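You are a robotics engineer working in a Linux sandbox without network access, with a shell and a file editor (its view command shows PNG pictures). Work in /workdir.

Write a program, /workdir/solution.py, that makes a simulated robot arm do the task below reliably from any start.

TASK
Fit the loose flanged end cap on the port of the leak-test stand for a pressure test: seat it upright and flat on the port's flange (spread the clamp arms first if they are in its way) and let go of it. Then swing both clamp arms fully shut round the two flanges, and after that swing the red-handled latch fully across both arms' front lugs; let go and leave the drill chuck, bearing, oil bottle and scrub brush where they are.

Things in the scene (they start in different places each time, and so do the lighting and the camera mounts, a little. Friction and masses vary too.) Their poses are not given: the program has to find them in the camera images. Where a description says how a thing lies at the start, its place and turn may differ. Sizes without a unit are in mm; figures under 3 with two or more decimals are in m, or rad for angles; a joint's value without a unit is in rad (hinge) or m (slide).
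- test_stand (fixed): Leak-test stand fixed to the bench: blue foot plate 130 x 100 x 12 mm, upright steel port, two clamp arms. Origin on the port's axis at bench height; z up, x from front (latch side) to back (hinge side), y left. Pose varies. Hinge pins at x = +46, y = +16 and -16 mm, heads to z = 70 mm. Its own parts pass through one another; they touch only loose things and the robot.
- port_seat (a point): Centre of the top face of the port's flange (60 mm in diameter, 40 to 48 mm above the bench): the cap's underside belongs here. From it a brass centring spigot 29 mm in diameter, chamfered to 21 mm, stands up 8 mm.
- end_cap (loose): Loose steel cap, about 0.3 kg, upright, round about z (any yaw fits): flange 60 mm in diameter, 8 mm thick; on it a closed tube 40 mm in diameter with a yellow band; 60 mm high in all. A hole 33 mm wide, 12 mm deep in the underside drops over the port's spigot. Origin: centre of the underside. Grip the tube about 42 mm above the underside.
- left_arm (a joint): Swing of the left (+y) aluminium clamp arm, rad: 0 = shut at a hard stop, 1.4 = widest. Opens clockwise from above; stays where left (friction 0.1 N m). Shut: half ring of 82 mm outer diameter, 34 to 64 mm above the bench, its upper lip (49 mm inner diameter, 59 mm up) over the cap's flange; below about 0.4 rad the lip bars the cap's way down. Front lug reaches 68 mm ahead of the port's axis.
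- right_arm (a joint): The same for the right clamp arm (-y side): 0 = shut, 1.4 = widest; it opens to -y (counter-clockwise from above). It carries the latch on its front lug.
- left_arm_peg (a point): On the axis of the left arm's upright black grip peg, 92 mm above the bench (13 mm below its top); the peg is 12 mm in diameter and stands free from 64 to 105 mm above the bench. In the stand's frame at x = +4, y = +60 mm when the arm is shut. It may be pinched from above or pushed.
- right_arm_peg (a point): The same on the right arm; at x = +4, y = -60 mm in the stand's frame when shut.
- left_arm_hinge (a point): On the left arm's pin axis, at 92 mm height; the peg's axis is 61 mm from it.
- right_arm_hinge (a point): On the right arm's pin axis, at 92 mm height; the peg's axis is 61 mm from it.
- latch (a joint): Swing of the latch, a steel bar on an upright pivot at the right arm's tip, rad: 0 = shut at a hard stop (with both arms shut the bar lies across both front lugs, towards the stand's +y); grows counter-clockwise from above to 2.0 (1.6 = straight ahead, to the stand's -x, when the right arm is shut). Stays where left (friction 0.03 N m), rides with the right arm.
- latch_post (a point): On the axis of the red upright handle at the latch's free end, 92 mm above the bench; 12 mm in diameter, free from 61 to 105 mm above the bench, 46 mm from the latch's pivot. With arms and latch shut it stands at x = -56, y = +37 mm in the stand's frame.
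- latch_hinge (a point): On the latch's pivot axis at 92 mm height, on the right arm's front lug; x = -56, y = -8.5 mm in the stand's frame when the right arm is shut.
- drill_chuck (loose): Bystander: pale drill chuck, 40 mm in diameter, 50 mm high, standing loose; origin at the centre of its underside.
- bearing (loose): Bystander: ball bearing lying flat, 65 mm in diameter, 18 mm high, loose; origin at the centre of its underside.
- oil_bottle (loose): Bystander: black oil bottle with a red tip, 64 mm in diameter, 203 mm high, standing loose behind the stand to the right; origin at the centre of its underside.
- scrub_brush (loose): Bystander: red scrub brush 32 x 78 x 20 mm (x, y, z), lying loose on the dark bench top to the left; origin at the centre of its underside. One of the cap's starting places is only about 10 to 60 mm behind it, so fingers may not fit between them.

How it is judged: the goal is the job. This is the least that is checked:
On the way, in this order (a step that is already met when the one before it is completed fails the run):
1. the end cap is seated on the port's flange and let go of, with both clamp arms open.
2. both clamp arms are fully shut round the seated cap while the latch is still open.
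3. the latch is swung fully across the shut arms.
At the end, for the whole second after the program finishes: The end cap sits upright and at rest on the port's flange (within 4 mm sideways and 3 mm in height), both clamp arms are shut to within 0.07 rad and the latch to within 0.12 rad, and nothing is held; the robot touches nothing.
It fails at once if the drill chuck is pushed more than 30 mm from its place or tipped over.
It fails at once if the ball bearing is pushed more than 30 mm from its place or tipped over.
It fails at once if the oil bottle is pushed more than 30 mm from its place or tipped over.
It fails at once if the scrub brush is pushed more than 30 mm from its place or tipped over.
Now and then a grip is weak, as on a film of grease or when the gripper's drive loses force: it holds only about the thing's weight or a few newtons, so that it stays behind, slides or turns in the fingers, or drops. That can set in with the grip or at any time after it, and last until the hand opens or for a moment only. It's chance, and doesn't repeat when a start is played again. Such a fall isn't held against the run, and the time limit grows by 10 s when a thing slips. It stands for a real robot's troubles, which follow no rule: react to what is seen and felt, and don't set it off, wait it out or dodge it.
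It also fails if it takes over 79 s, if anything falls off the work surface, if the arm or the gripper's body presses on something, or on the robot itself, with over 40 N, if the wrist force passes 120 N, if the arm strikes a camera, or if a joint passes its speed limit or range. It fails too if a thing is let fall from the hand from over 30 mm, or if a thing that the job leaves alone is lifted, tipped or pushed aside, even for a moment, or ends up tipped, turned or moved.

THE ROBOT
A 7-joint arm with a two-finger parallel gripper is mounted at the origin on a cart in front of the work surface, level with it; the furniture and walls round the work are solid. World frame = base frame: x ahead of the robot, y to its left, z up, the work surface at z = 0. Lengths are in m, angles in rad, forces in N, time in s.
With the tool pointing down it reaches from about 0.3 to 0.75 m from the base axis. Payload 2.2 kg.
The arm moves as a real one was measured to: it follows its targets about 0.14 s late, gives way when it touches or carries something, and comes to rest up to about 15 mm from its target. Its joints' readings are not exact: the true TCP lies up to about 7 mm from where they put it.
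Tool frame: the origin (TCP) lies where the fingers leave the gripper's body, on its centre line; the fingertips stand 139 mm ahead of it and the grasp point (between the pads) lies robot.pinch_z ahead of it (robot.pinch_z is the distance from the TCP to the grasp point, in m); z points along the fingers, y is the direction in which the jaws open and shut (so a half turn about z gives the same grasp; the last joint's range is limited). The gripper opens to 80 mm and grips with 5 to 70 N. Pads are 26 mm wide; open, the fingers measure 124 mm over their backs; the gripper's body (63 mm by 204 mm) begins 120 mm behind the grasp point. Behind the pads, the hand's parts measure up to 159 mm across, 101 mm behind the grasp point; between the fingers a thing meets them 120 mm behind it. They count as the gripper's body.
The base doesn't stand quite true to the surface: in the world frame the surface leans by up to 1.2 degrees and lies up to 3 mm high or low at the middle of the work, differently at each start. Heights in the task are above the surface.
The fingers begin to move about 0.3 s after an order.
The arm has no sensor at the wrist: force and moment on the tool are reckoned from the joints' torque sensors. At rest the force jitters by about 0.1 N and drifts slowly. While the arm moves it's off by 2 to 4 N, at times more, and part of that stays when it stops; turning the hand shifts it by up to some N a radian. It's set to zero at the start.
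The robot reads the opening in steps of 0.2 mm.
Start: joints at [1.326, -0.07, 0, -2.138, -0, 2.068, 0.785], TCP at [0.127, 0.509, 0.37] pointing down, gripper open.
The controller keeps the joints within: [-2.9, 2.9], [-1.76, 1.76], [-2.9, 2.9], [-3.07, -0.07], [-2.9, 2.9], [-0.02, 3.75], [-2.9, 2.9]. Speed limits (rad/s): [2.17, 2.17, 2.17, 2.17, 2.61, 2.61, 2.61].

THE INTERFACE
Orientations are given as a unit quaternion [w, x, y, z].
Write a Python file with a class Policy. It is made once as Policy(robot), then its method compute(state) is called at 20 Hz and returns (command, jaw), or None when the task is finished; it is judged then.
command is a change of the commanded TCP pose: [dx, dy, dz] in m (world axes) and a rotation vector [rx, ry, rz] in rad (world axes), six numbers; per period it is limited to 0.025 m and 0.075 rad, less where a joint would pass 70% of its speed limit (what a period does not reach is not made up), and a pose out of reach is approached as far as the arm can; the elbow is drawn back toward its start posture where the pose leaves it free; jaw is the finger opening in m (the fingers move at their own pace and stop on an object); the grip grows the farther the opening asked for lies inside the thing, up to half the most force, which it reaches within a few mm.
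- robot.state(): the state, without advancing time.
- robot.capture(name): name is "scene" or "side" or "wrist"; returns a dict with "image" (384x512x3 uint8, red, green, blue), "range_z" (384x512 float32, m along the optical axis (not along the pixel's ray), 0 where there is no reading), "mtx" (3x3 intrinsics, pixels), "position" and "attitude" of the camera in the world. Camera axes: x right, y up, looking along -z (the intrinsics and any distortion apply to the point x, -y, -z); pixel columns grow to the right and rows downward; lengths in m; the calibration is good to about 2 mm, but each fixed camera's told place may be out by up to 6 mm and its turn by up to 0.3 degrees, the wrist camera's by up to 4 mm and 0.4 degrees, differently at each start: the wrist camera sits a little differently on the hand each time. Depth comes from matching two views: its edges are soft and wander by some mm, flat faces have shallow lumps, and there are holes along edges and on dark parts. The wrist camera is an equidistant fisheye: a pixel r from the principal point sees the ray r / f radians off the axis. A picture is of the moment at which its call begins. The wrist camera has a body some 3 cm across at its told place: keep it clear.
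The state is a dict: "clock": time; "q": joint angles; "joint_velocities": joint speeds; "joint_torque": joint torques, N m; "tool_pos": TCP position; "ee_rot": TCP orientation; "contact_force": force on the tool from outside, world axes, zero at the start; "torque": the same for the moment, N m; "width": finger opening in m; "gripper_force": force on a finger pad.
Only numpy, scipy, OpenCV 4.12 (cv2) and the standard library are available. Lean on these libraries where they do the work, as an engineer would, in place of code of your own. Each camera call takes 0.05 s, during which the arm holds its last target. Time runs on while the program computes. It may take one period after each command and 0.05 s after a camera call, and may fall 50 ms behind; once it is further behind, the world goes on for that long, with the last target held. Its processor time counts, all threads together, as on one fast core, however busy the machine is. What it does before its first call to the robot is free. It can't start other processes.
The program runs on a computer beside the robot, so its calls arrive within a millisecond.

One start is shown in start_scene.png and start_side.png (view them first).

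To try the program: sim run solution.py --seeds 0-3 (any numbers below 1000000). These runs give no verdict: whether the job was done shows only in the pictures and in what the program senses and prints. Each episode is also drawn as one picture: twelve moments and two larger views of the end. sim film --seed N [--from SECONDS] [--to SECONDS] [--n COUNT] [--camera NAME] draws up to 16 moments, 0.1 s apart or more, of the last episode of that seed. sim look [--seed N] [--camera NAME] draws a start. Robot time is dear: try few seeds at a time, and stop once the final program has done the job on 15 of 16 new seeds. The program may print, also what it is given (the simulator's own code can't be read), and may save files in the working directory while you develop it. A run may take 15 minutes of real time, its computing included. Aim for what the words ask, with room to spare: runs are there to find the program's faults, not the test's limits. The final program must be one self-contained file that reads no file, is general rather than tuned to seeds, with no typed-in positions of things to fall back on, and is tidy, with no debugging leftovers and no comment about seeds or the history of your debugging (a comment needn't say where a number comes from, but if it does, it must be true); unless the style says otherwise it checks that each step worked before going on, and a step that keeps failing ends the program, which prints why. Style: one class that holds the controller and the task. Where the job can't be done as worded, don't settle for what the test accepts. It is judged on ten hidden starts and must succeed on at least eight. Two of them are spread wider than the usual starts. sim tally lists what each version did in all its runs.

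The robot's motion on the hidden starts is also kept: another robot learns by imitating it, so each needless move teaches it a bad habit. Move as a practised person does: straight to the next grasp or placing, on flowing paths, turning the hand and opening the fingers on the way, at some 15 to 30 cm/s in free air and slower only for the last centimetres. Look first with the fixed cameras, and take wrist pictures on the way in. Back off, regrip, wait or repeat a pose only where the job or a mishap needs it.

View /workdir/start_scene.png

View /workdir/start_side.png

```bash
cd /workdir; ls -la; sim --help; sim run --help; sim look --help; sim film --help; nproc; python3 -c "import sys,numpy,scipy,cv2;print(sys.version,numpy.__version__,scipy.__version__,cv2.__version__)"; python3 -c "import matplotlib"
```

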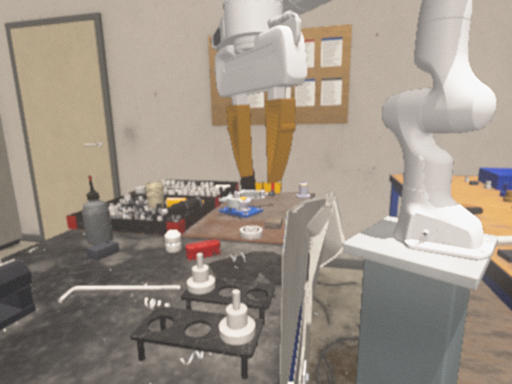

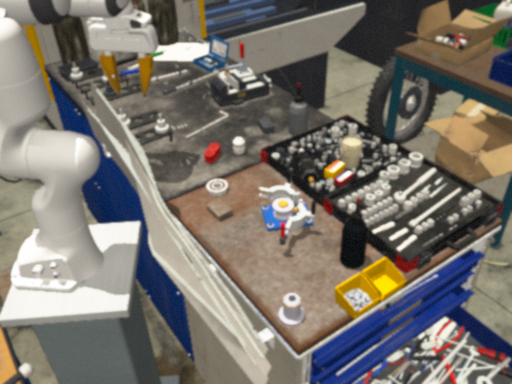

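```text
total 656
drwxr-xr-x  3 agent agent   4096 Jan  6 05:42 .
drwxr-xr-x 23 root  root    4096 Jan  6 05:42 ..
drwxr-xr-x  2 agent agent   4096 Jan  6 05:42 pics
-rw-r--r--  1 agent agent 307475 Jan  1  1970 start_scene.png
-rw-r--r--  1 agent agent 344957 Jan  1  1970 start_side.png
usage: sim [-h] {run,look,film,tally} ...

positional arguments:
  {run,look,film,tally}

options:
  -h, --help            show this help message and exit
usage: sim run [-h] [--seeds SEEDS] [--film] program

positional arguments:
  program

options:
  -h, --help     show this help message and exit
  --seeds SEEDS
  --film
usage: sim look [-h] [--seed SEED] [--camera CAMERA]

options:
  -h, --help       show this help message and exit
  --seed SEED
  --camera CAMERA
usage: sim film [-h] [--seed SEED] [--from START] [--to STOP] [--n N]
                [--camera CAMERA]

options:
  -h, --help       show this help message and exit
  --seed SEED
  --from START
  --to STOP
  --n N
  --camera CAMERA
4
3.13.15 (main, Aug  5 2026, 12:25:43) [GCC 15.3.0] 2.3.5 1.16.1 4.12.0
Traceback (most recent call last):
  File "<string>", line 1, in <module>
    import matplotlib
ModuleNotFoundError: No module named 'matplotlib'
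```

```bash
cd /workdir; mkdir -p dev data; cat > dev/cap.py <<'E'
import numpy as np, pickle, time, os
class Policy:
    def __init__(s, robot):
        s.r=robot
        print(robot.pinch_z, [a for a in dir(robot) if not a.startswith('_')])
    def compute(s, st):
        d={n:s.r.capture(n) for n in ('scene','side','wrist')}
        d['state']=st
        n=len([f for f in os.listdir('/workdir/data') if f.startswith('start')])
        pickle.dump(d,open('/workdir/data/start%d.pkl'%n,'wb'))
        print(st)
        for k in ('scene','side','wrist'): print(k,{a:b for a,b in d[k].items() if a not in('image','range_z')})
        return None
E
sim run dev/cap.py --seeds 0-1; ls pics data; sim tally
```

```text
seed 0: ran (1.45 s)
  peaks (forces smoothed over 0.04 s; joint_speed as a share of its limit): {'wrist_N': 0.03, 'joint_speed': 0.0}
  printed:
    0.1204 ['PlanningError', 'capture', 'pinch_z', 'state']
    {'clock': 0.0, 'q': array([ 1.32599402e+00, -6.95469002e-02, -1.21749871e-03, -2.13751849e+00,
           -7.08080307e-08,  2.06788711e+00,  7.85011217e-01]), 'joint_velocities': array([-6.00416131e-04,  9.79086124e-05, -6.62674724e-04, -5.00748828e-04,
            5.04249990e-05,  5.41129172e-04,  6.79719040e-05]), 'joint_torque': array([  0.06257199, -28.08667205,   0.0794925 ,  22.57413082,
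             0.55798308,   2.37763081,  -0.03488537]), 'tool_pos': array([0.12790808, 0.50937116, 0.37032687]), 'ee_rot': array([-7.33607651e-06,  7.88528228e-01,  6.14998561e-01, -5.93273005e-05]), 'contact_force': array([0., 0., 0.]), 'torque': array([-0.00146044, -0.00094466, -0.00219673]), 'gripper_force': 0.0, 'width': 0.080494}
    scene {'mtx': array([[313.03119505,   0.        , 251.44282482],
           [  0.        , 313.03119505, 190.85472814],
           [  0.        ,   0.        ,   1.        ]]), 'position': array([-0.20800195,  0.88629982,  0.29724625]), 'attitude': array([-0.26893094, -0.23702482,  0.58160733,  0.73022483])}
    side {'mtx': array([[505.30901108,   0.        , 256.05185066],
           [  0.        , 505.30901108, 192.72280868],
           [  0.        ,   0.        ,   1.        ]]), 'position': array([ 0.38024507, -0.97163309,  0.92673897]), 'attitude': array([ 0.89230512,  0.44806049, -0.01489956, -0.05302249])}
    wrist {'mtx': array([[327.0044992 ,   0.        , 252.63557911],
           [  0.        , 327.0044992 , 188.93567257],
           [  0.        ,   0.        ,   1.        ]]), 'position': array([0.15553085, 0.58587459, 0.41557523]), 'attitude': array([ 0.98312663, -0.13501526,  0.01655905, -0.12230577])}
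seed 1: ran (1.45 s)
  peaks (forces smoothed over 0.04 s; joint_speed as a share of its limit): {'wrist_N': 0.02, 'joint_speed': 0.0}
  printed:
    0.1204 ['PlanningError', 'capture', 'pinch_z', 'state']
    {'clock': 0.0, 'q': array([ 1.32600127e+00, -6.95440907e-02, -1.22072931e-03, -2.13752785e+00,
            1.84361074e-06,  2.06790763e+00,  7.84997050e-01]), 'joint_velocities': array([-5.01896286e-04, -7.96626482e-05,  5.37986597e-04,  6.22653495e-04,
            4.14075890e-04,  6.36105849e-04,  3.85089925e-04]), 'joint_torque': array([ -0.31163977, -27.65782528,  -0.31032035,  22.69255357,
             0.5628913 ,   2.4163514 ,  -0.03446372]), 'tool_pos': array([0.12790608, 0.5093727 , 0.37032285]), 'ee_rot': array([-1.06550542e-05,  7.88522915e-01,  6.15005373e-01, -5.66199860e-05]), 'contact_force': array([0., 0., 0.]), 'torque': array([ 0.00216775, -0.00495972,  0.00146738]), 'gripper_force': 0.0, 'width': 0.080494}
    scene {'mtx': array([[313.03119505,   0.        , 251.44282482],
           [  0.        , 313.03119505, 190.85472814],
           [  0.        ,   0.        ,   1.        ]]), 'position': array([-0.18706423,  0.90826784,  0.299251  ]), 'attitude': array([-0.29401861, -0.23059565,  0.58065169,  0.72334108])}
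    side {'mtx': array([[505.30901108,   0.        , 256.05185066],
           [  0.        , 505.30901108, 192.72280868],
           [  0.        ,   0.        ,   1.        ]]), 'position': array([ 0.41343188, -0.95520139,  0.96231164]), 'attitude': array([ 0.90218885,  0.42886628, -0.00736696, -0.04554917])}
    wrist {'mtx': array([[327.0044992 ,   0.        , 252.63557911],
           [  0.        , 327.0044992 , 188.93567257],
           [  0.        ,   0.        ,   1.        ]]), 'position': array([0.15552386, 0.58587614, 0.41557991]), 'attitude': array([ 0.98312728, -0.13501374,  0.01655823, -0.12230235])}
2 run
data:
start0.pkl
start1.pkl

pics:
version 1, dev/cap.py: 2 runs, on seeds 0-1; peak wrist force 0 N, highest fall 0 mm, largest shift of a thing to be left alone 0 mm
The program as it stands hasn't run.
```

```bash
cd /workdir; for s in 0 1 2 3 4 5 6 7; do sim look --seed $s --camera side; done; ls pics .
cat > dev/v.py <<'E'
import pickle,cv2,numpy as np,sys
d=pickle.load(open(sys.argv[1],'rb'))
rows=[]
for k in ('scene','side','wrist'):
    im=d[k]['image'][:,:,::-1]; z=d[k]['range_z']
    c=cv2.applyColorMap(np.clip(z/2*255,0,255).astype(np.uint8),cv2.COLORMAP_TURBO); c[z==0]=0
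    rows.append(np.vstack([im,c]))
cv2.imwrite('/tmp/v.png',np.hstack(rows))
E
python3 dev/v.py data/start0.pkl
```

View /tmp/v.png

```text
picture: /workdir/pics/look_1.png
picture: /workdir/pics/look_2.png
picture: /workdir/pics/look_3.png
picture: /workdir/pics/look_4.png
picture: /workdir/pics/look_5.png
picture: /workdir/pics/look_6.png
picture: /workdir/pics/look_7.png
picture: /workdir/pics/look_8.png
.:
data
dev
pics
start_scene.png
start_side.png

pics:
look_1.png
look_2.png
look_3.png
look_4.png
look_5.png
look_6.png
look_7.png
look_8.png
```

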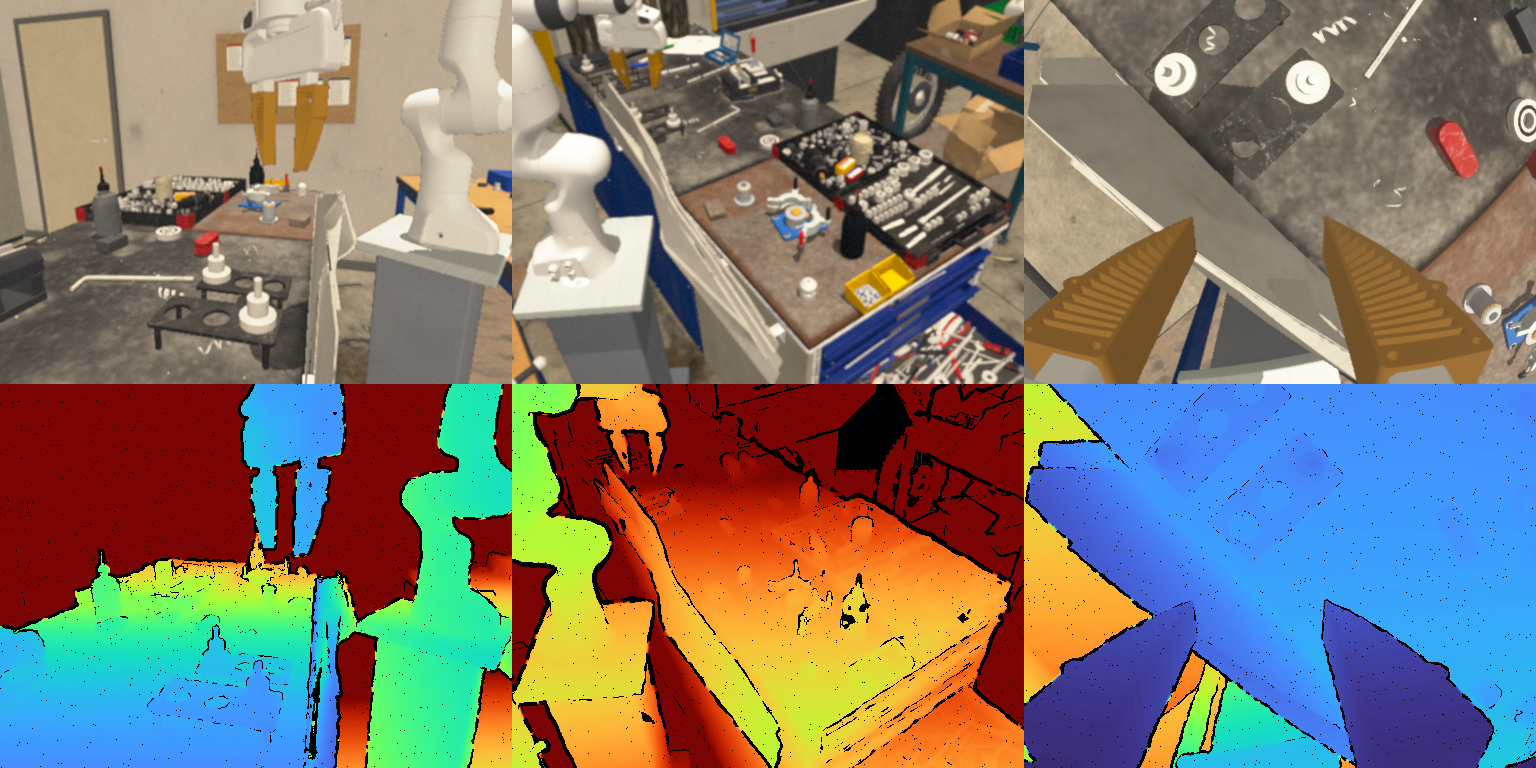

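```bash
cd /workdir; for s in 8 9 10 11 12 13 14 15; do sim look --seed $s --camera side >/dev/null; done; python3 -c "
import cv2,numpy as np
ims=[cv2.imread('pics/look_%d.png'%i) for i in range(1,17)]
print(ims[0].shape)
ims=[cv2.resize(i[90:350,140:440],None,fx=1.6,fy=1.6,interpolation=cv2.INTER_CUBIC) for i in ims]
cv2.imwrite('/tmp/v.png',np.vstack([np.hstack(ims[i*4:i*4+4]) for i in range(4)]))"
```

View /tmp/v.png

```text
(384, 512, 3)
```

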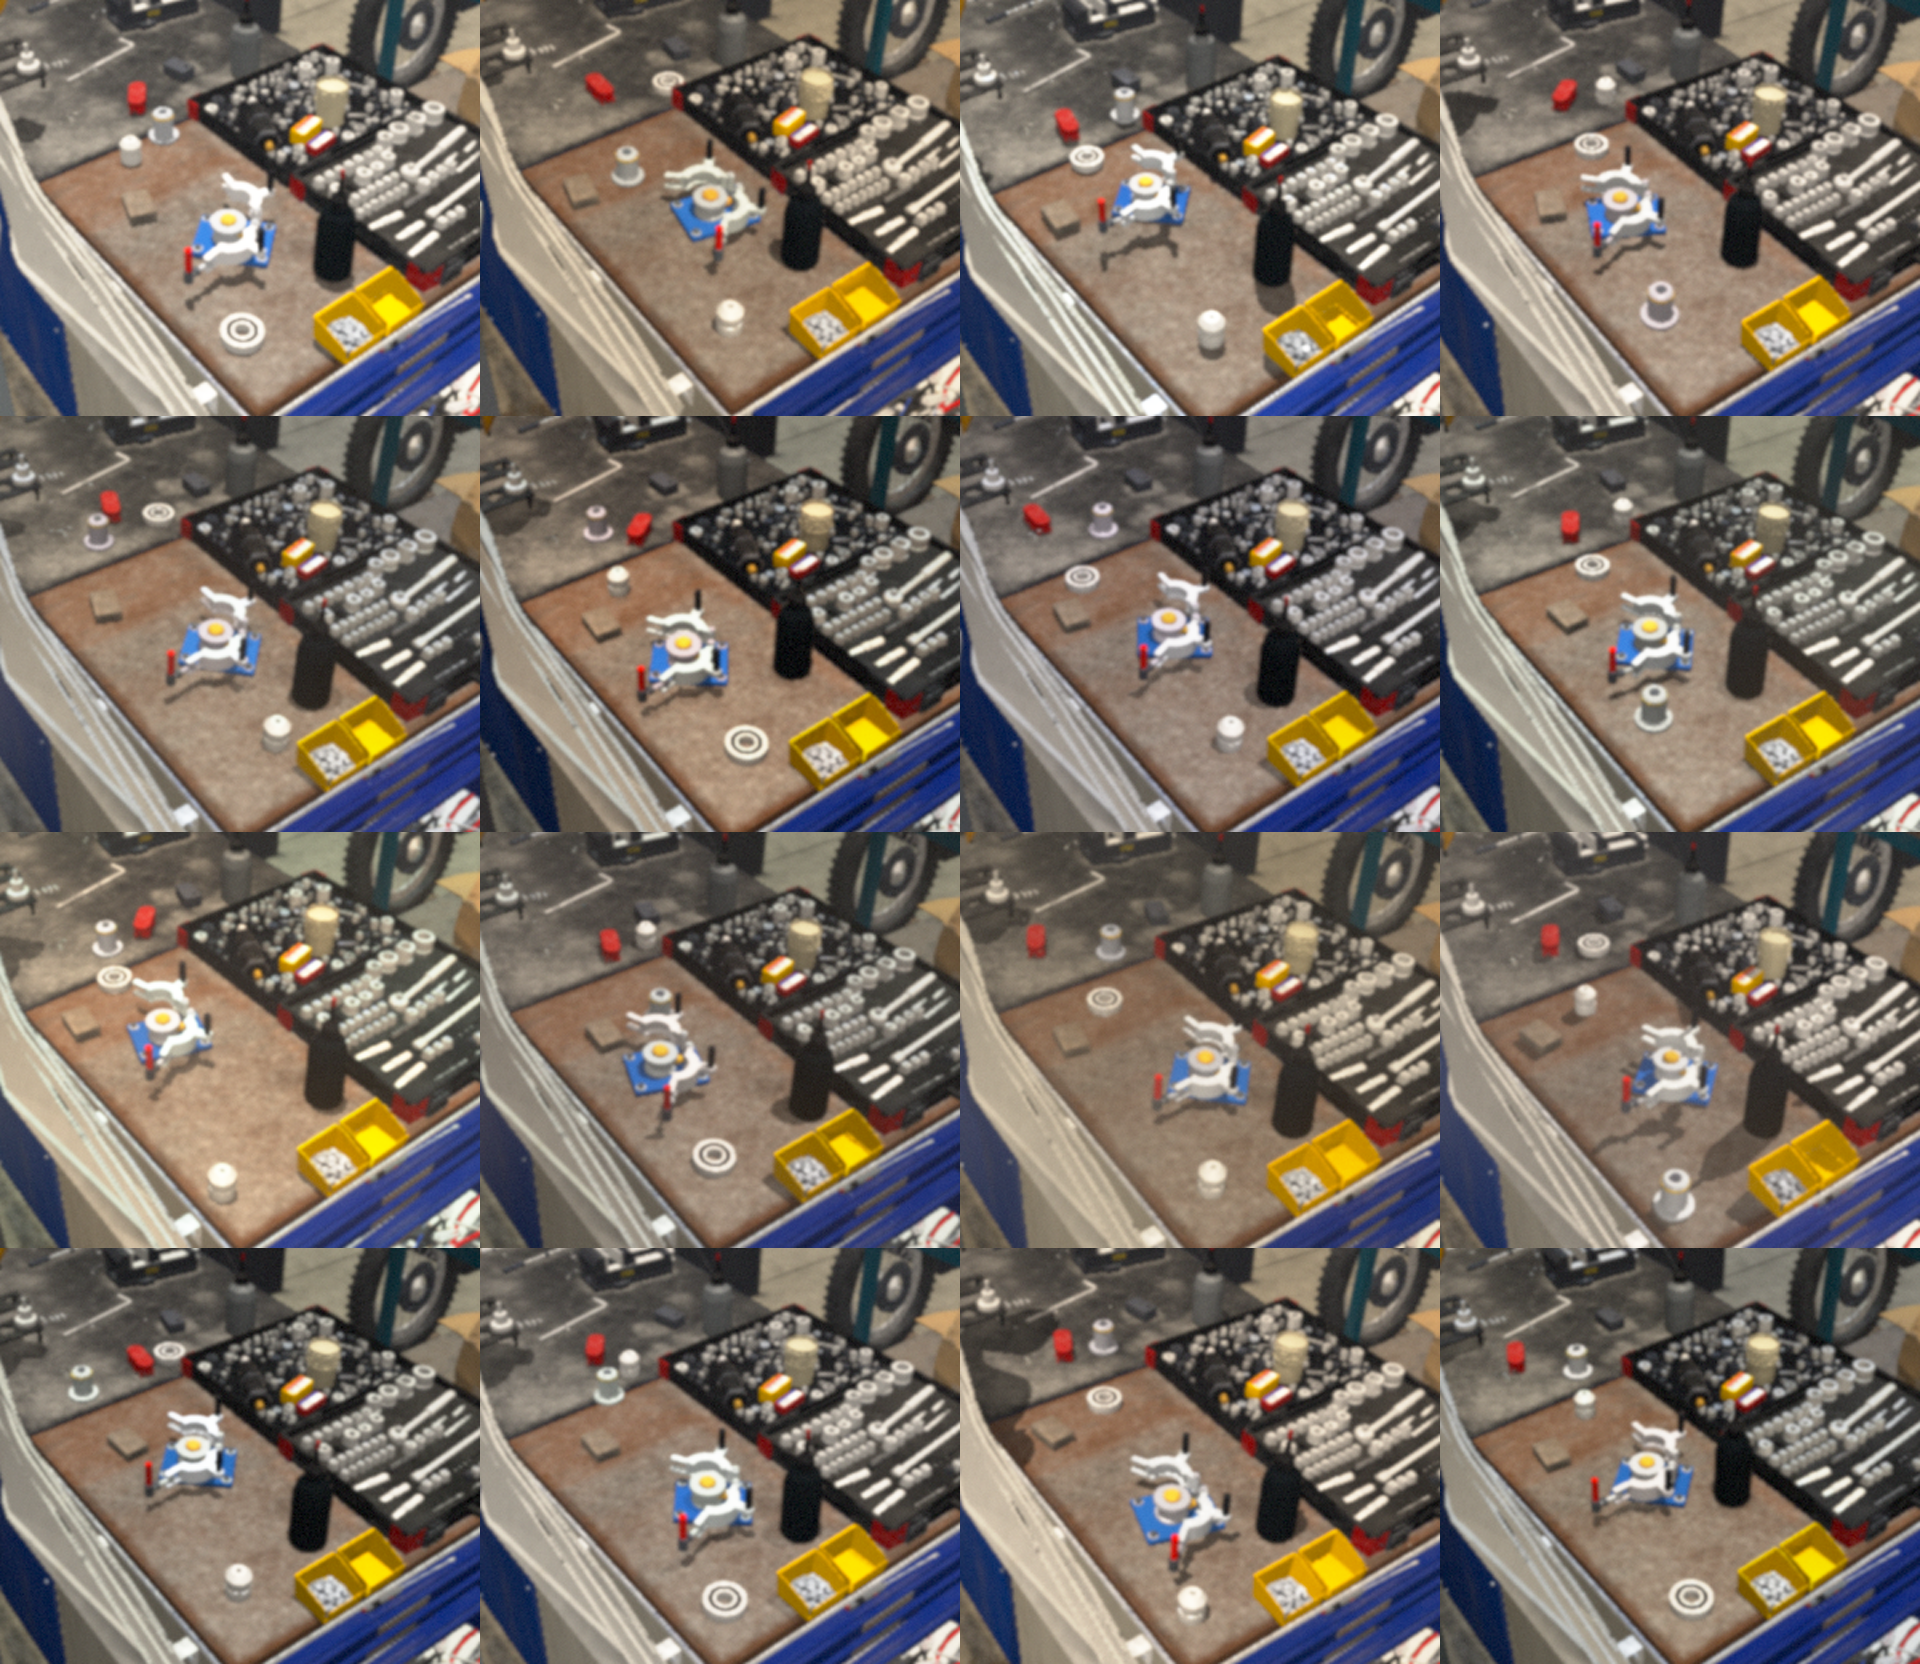

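```bash
cd /workdir; cat > dev/lib.py <<'E'
import pickle,cv2,numpy as np
from scipy.spatial.transform import Rotation as Rot
def rq(q): return Rot.from_quat([q[1],q[2],q[3],q[0]]).as_matrix()
def rays(c,fish):
    K=c['mtx']; v,u=np.mgrid[0:384,0:512]
    x=(u-K[0,2])/K[0,0]; y=(v-K[1,2])/K[1,1]
    if fish:
        r=np.hypot(x,y)+1e-9; s=np.tan(r)/r; x=x*s;y=y*s
    return np.dstack([x,-y,-np.ones_like(x)])
def cloud(c,fish):
    return (rays(c,fish)*c['range_z'][...,None])@rq(c['attitude']).T+c['position']
def proj(c,P,fish):
    p=(np.asarray(P)-c['position'])@rq(c['attitude']); x=p[...,0]/-p[...,2]; y=-p[...,1]/-p[...,2]
    if fish:
        r=np.hypot(x,y)+1e-9; s=np.arctan(r)/r; x=x*s;y=y*s
    K=c['mtx']; return np.stack([x*K[0,0]+K[0,2],y*K[1,1]+K[1,2]],-1)
def top(cs,x0,x1,y0,y1,res,zmax=0.25,rad=2,zs=0.12):
    H=int((x1-x0)/res);W=int((y1-y0)/res)
    im=np.zeros((H,W,3),np.uint8);hm=im.copy()
    P=np.vstack([cloud(c,f)[c['range_z']>0] for c,f in cs]);C=np.vstack([c['image'][c['range_z']>0] for c,f in cs])
    m=(P[:,2]<zmax)&(P[:,2]>-0.03);P=P[m];C=C[m];o=np.argsort(P[:,2]);P=P[o];C=C[o]
    col=cv2.applyColorMap(np.clip((P[:,2]+0.015)/zs*255,0,255).astype(np.uint8)[:,None],cv2.COLORMAP_TURBO)[:,0]
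    i=((x1-P[:,0])/res).astype(int);j=((y1-P[:,1])/res).astype(int)
    for a,b,c,h in zip(i,j,C,col):
        if 0<=a<H and 0<=b<W: im[a:a+rad,b:b+rad]=c[::-1];hm[a:a+rad,b:b+rad]=h
    return im,hm
E
cat > dev/t.py <<'E'
import sys;sys.path.insert(0,'dev')
from lib import *
d=pickle.load(open('data/start0.pkl','rb'))
a,b=top([(d['side'],0),(d['scene'],0)],0.1,0.95,-0.55,0.75,0.001,rad=4)
for im in(a,b):
  for x in np.arange(0.2,0.95,0.1): cv2.line(im,(0,int((0.95-x)*1000)),(1300,int((0.95-x)*1000)),(0,255,0),1);cv2.putText(im,'%.1f'%x,(0,int((0.95-x)*1000)),0,0.6,(255,255,255),2)
  for y in np.arange(-0.5,0.75,0.1): cv2.line(im,(int((0.75-y)*1000),0),(int((0.75-y)*1000),850),(0,255,0),1);cv2.putText(im,'%.1f'%y,(int((0.75-y)*1000),20),0,0.6,(255,255,255),2)
cv2.imwrite('/tmp/v.png',np.vstack([a,b]))
s=d['state'];R=rq(s['ee_rot']);w=d['wrist']
print(R,(w['position']-s['tool_pos'])@R,R.T@rq(w['attitude']))
E
python3 dev/t.py
```

View /tmp/v.png

```text
[[ 2.43536776e-01  9.69891658e-01 -1.02398144e-04]
 [ 9.69891660e-01 -2.43536783e-01 -5.28396823e-05]
 [-7.61864816e-05 -8.64467000e-05 -9.99999993e-01]] [ 0.08092254  0.00815094 -0.04526393] [[-1.45611614e-03  9.63013660e-01  2.69448642e-01]
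 [ 9.99998787e-01  1.55144022e-03 -1.40819971e-04]
 [-5.53645015e-04  2.69448110e-01 -9.63014750e-01]]
```

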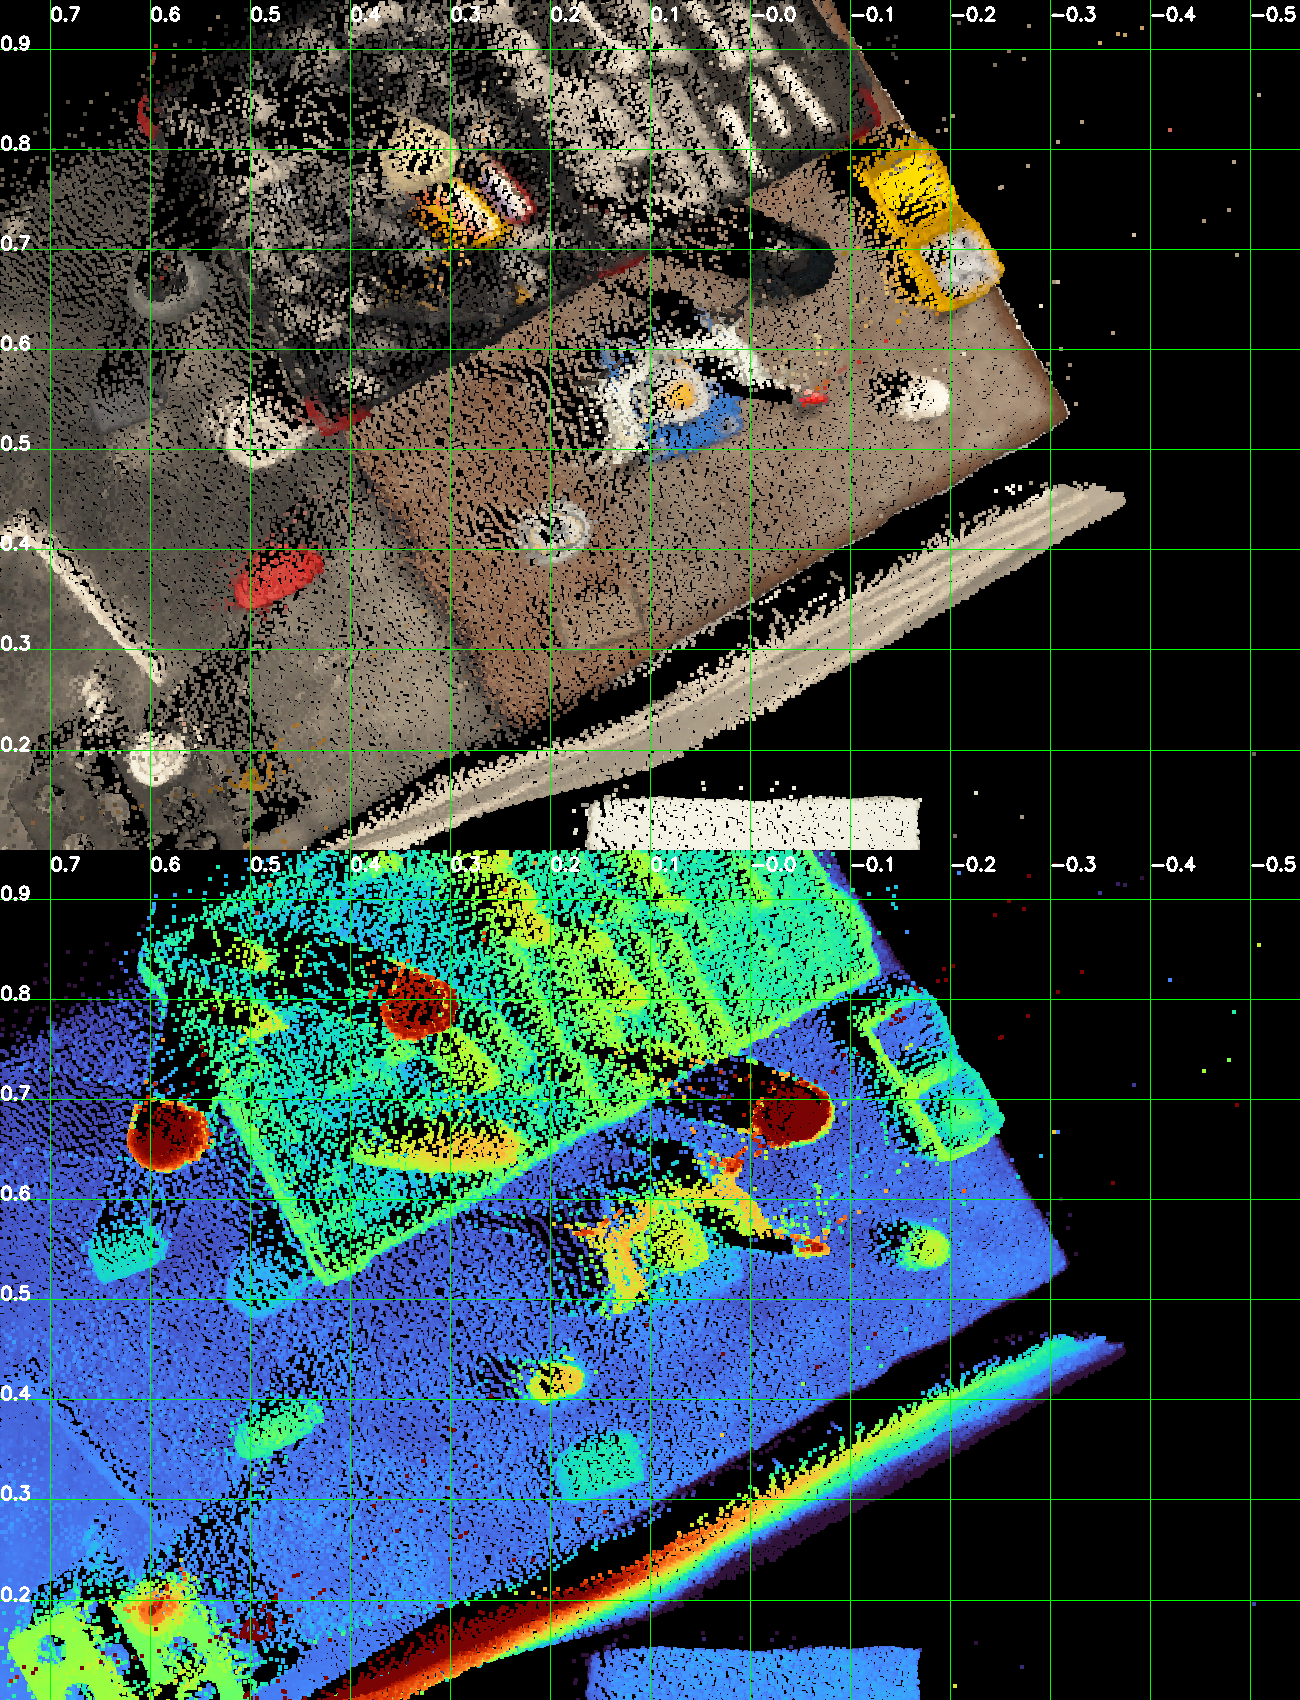

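```bash
cd /workdir; cat > dev/explore.py <<'E'
import numpy as np, pickle, os, cv2
from scipy.spatial.transform import Rotation as Rot
def rq(q): return Rot.from_quat([q[1],q[2],q[3],q[0]]).as_matrix()
def down(y): return np.array([[np.cos(y),np.sin(y),0],[np.sin(y),-np.cos(y),0],[0,0,-1]])
class Policy:
    def __init__(s, robot):
        s.r=robot; s.g=s.run(); s.log=[]; s.pics=[]; s.jaw=0.08
    def compute(s, st):
        s.st=st
        return next(s.g,None)
    def move(s,p,yaw,T,hold=15):
        p0,y0=s.p.copy(),s.y; n=int(T*20)
        for i in range(1,n+1+hold):
            u=min(1,i/n); u=u**3*(10-15*u+6*u*u)
            pn=p0+(np.array(p)-p0)*u; yn=y0+(yaw-y0)*u
            c=np.r_[pn-s.p,0,0,yn-s.y]; s.p,s.y=pn,yn
            s.log.append((s.st,s.p.copy(),s.y,s.jaw))
            yield c,s.jaw
    def pic(s):
        c=s.r.capture('wrist'); c['state']=s.r.state(); s.pics.append(c)
    def run(s):
        d={n:s.r.capture(n) for n in ('scene','side','wrist')}
        c=d['side'];K=c['mtx']; v,u=np.mgrid[0:384,0:512]
        P=(np.dstack([(u-K[0,2])/K[0,0],-(v-K[1,2])/K[1,1],-np.ones_like(u)])*c['range_z'][...,None])@rq(c['attitude']).T+c['position']
        h=cv2.cvtColor(c['image'],cv2.COLOR_RGB2HSV)
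        m=(h[...,0]>98)&(h[...,0]<118)&(h[...,1]>120)&(h[...,2]>110)&(abs(P[...,2]-0.01)<0.03)&(np.hypot(P[...,0]-.55,P[...,1]-.1)<.2)
        o=np.median(P[m],0); print(o,m.sum())
        s.p=s.st['tool_pos'].copy(); R=rq(s.st['ee_rot']); s.y=np.arctan2(R[1,0],R[0,0])
        x,y=o[:2]
        yield from s.move([x-0.05,y+0.1,0.40],0.5,2.0); s.pic()
        yield from s.move([x-0.03,y,0.36],0.4,1.0); s.pic()
        yield from s.move([x-0.05,y,0.28],0.4,1.0); s.pic()
        yield from s.move([x,y,0.28],0.4,1.0); s.pic()
        s.jaw=0
        yield from s.move([x,y+0.05,0.28],2.0,2.0); s.pic()
        yield from s.move([x,y-0.04,0.28],2.0,1.0); s.pic()
        s.jaw=0.04
        yield from s.move([x,y-0.045,0.28],2.0,0.5); 
        yield from s.move([x+0.005,y-0.045,0.28],2.0,0.5); 
        yield from s.move([x+0.005,y-0.045,0.285],2.0,0.5); s.pic()
        d['pics']=s.pics; d['log']=s.log
        pickle.dump(d,open('/workdir/data/ex_%d.pkl'%int(c['position'][0]*1e4),'wb'))
E
sim run dev/explore.py --seeds 0-3; ls data pics
```

```text
seed 0: ran (18.05 s)
  peaks (forces smoothed over 0.04 s; joint_speed as a share of its limit): {'wrist_N': 1.47, 'joint_speed': 0.53}
  printed:
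    [0.50908281 0.02723983 0.01436118] 250
seed 1: ran (18.05 s)
  peaks (forces smoothed over 0.04 s; joint_speed as a share of its limit): {'wrist_N': 1.44, 'joint_speed': 0.53}
  printed:
    [0.52337901 0.05209775 0.01132848] 305
seed 2: ran (18.05 s)
  peaks (forces smoothed over 0.04 s; joint_speed as a share of its limit): {'wrist_N': 1.14, 'joint_speed': 0.53}
  printed:
    [0.49979498 0.17417739 0.01515742] 180
seed 3: ran (18.05 s)
  peaks (forces smoothed over 0.04 s; joint_speed as a share of its limit): {'wrist_N': 1.2, 'joint_speed': 0.52}
  printed:
    [0.45319275 0.09971386 0.0026696 ] 193
seed 0 drawn, picture: /workdir/pics/film_6_0.png
seed 1 drawn, picture: /workdir/pics/film_6_1.png
seed 2 drawn, picture: /workdir/pics/film_6_2.png
seed 3 drawn, picture: /workdir/pics/film_6_3.png
4 run
data:
ex_3607.pkl
ex_3802.pkl
ex_3992.pkl
ex_4134.pkl
start0.pkl
start1.pkl

pics:
film_6_0.png
film_6_1.png
film_6_2.png
film_6_3.png
look_1.png
look_10.png
look_11.png
look_12.png
look_13.png
look_14.png
look_15.png
look_16.png
look_2.png
look_3.png
look_4.png
look_5.png
look_6.png
look_7.png
look_8.png
look_9.png
```

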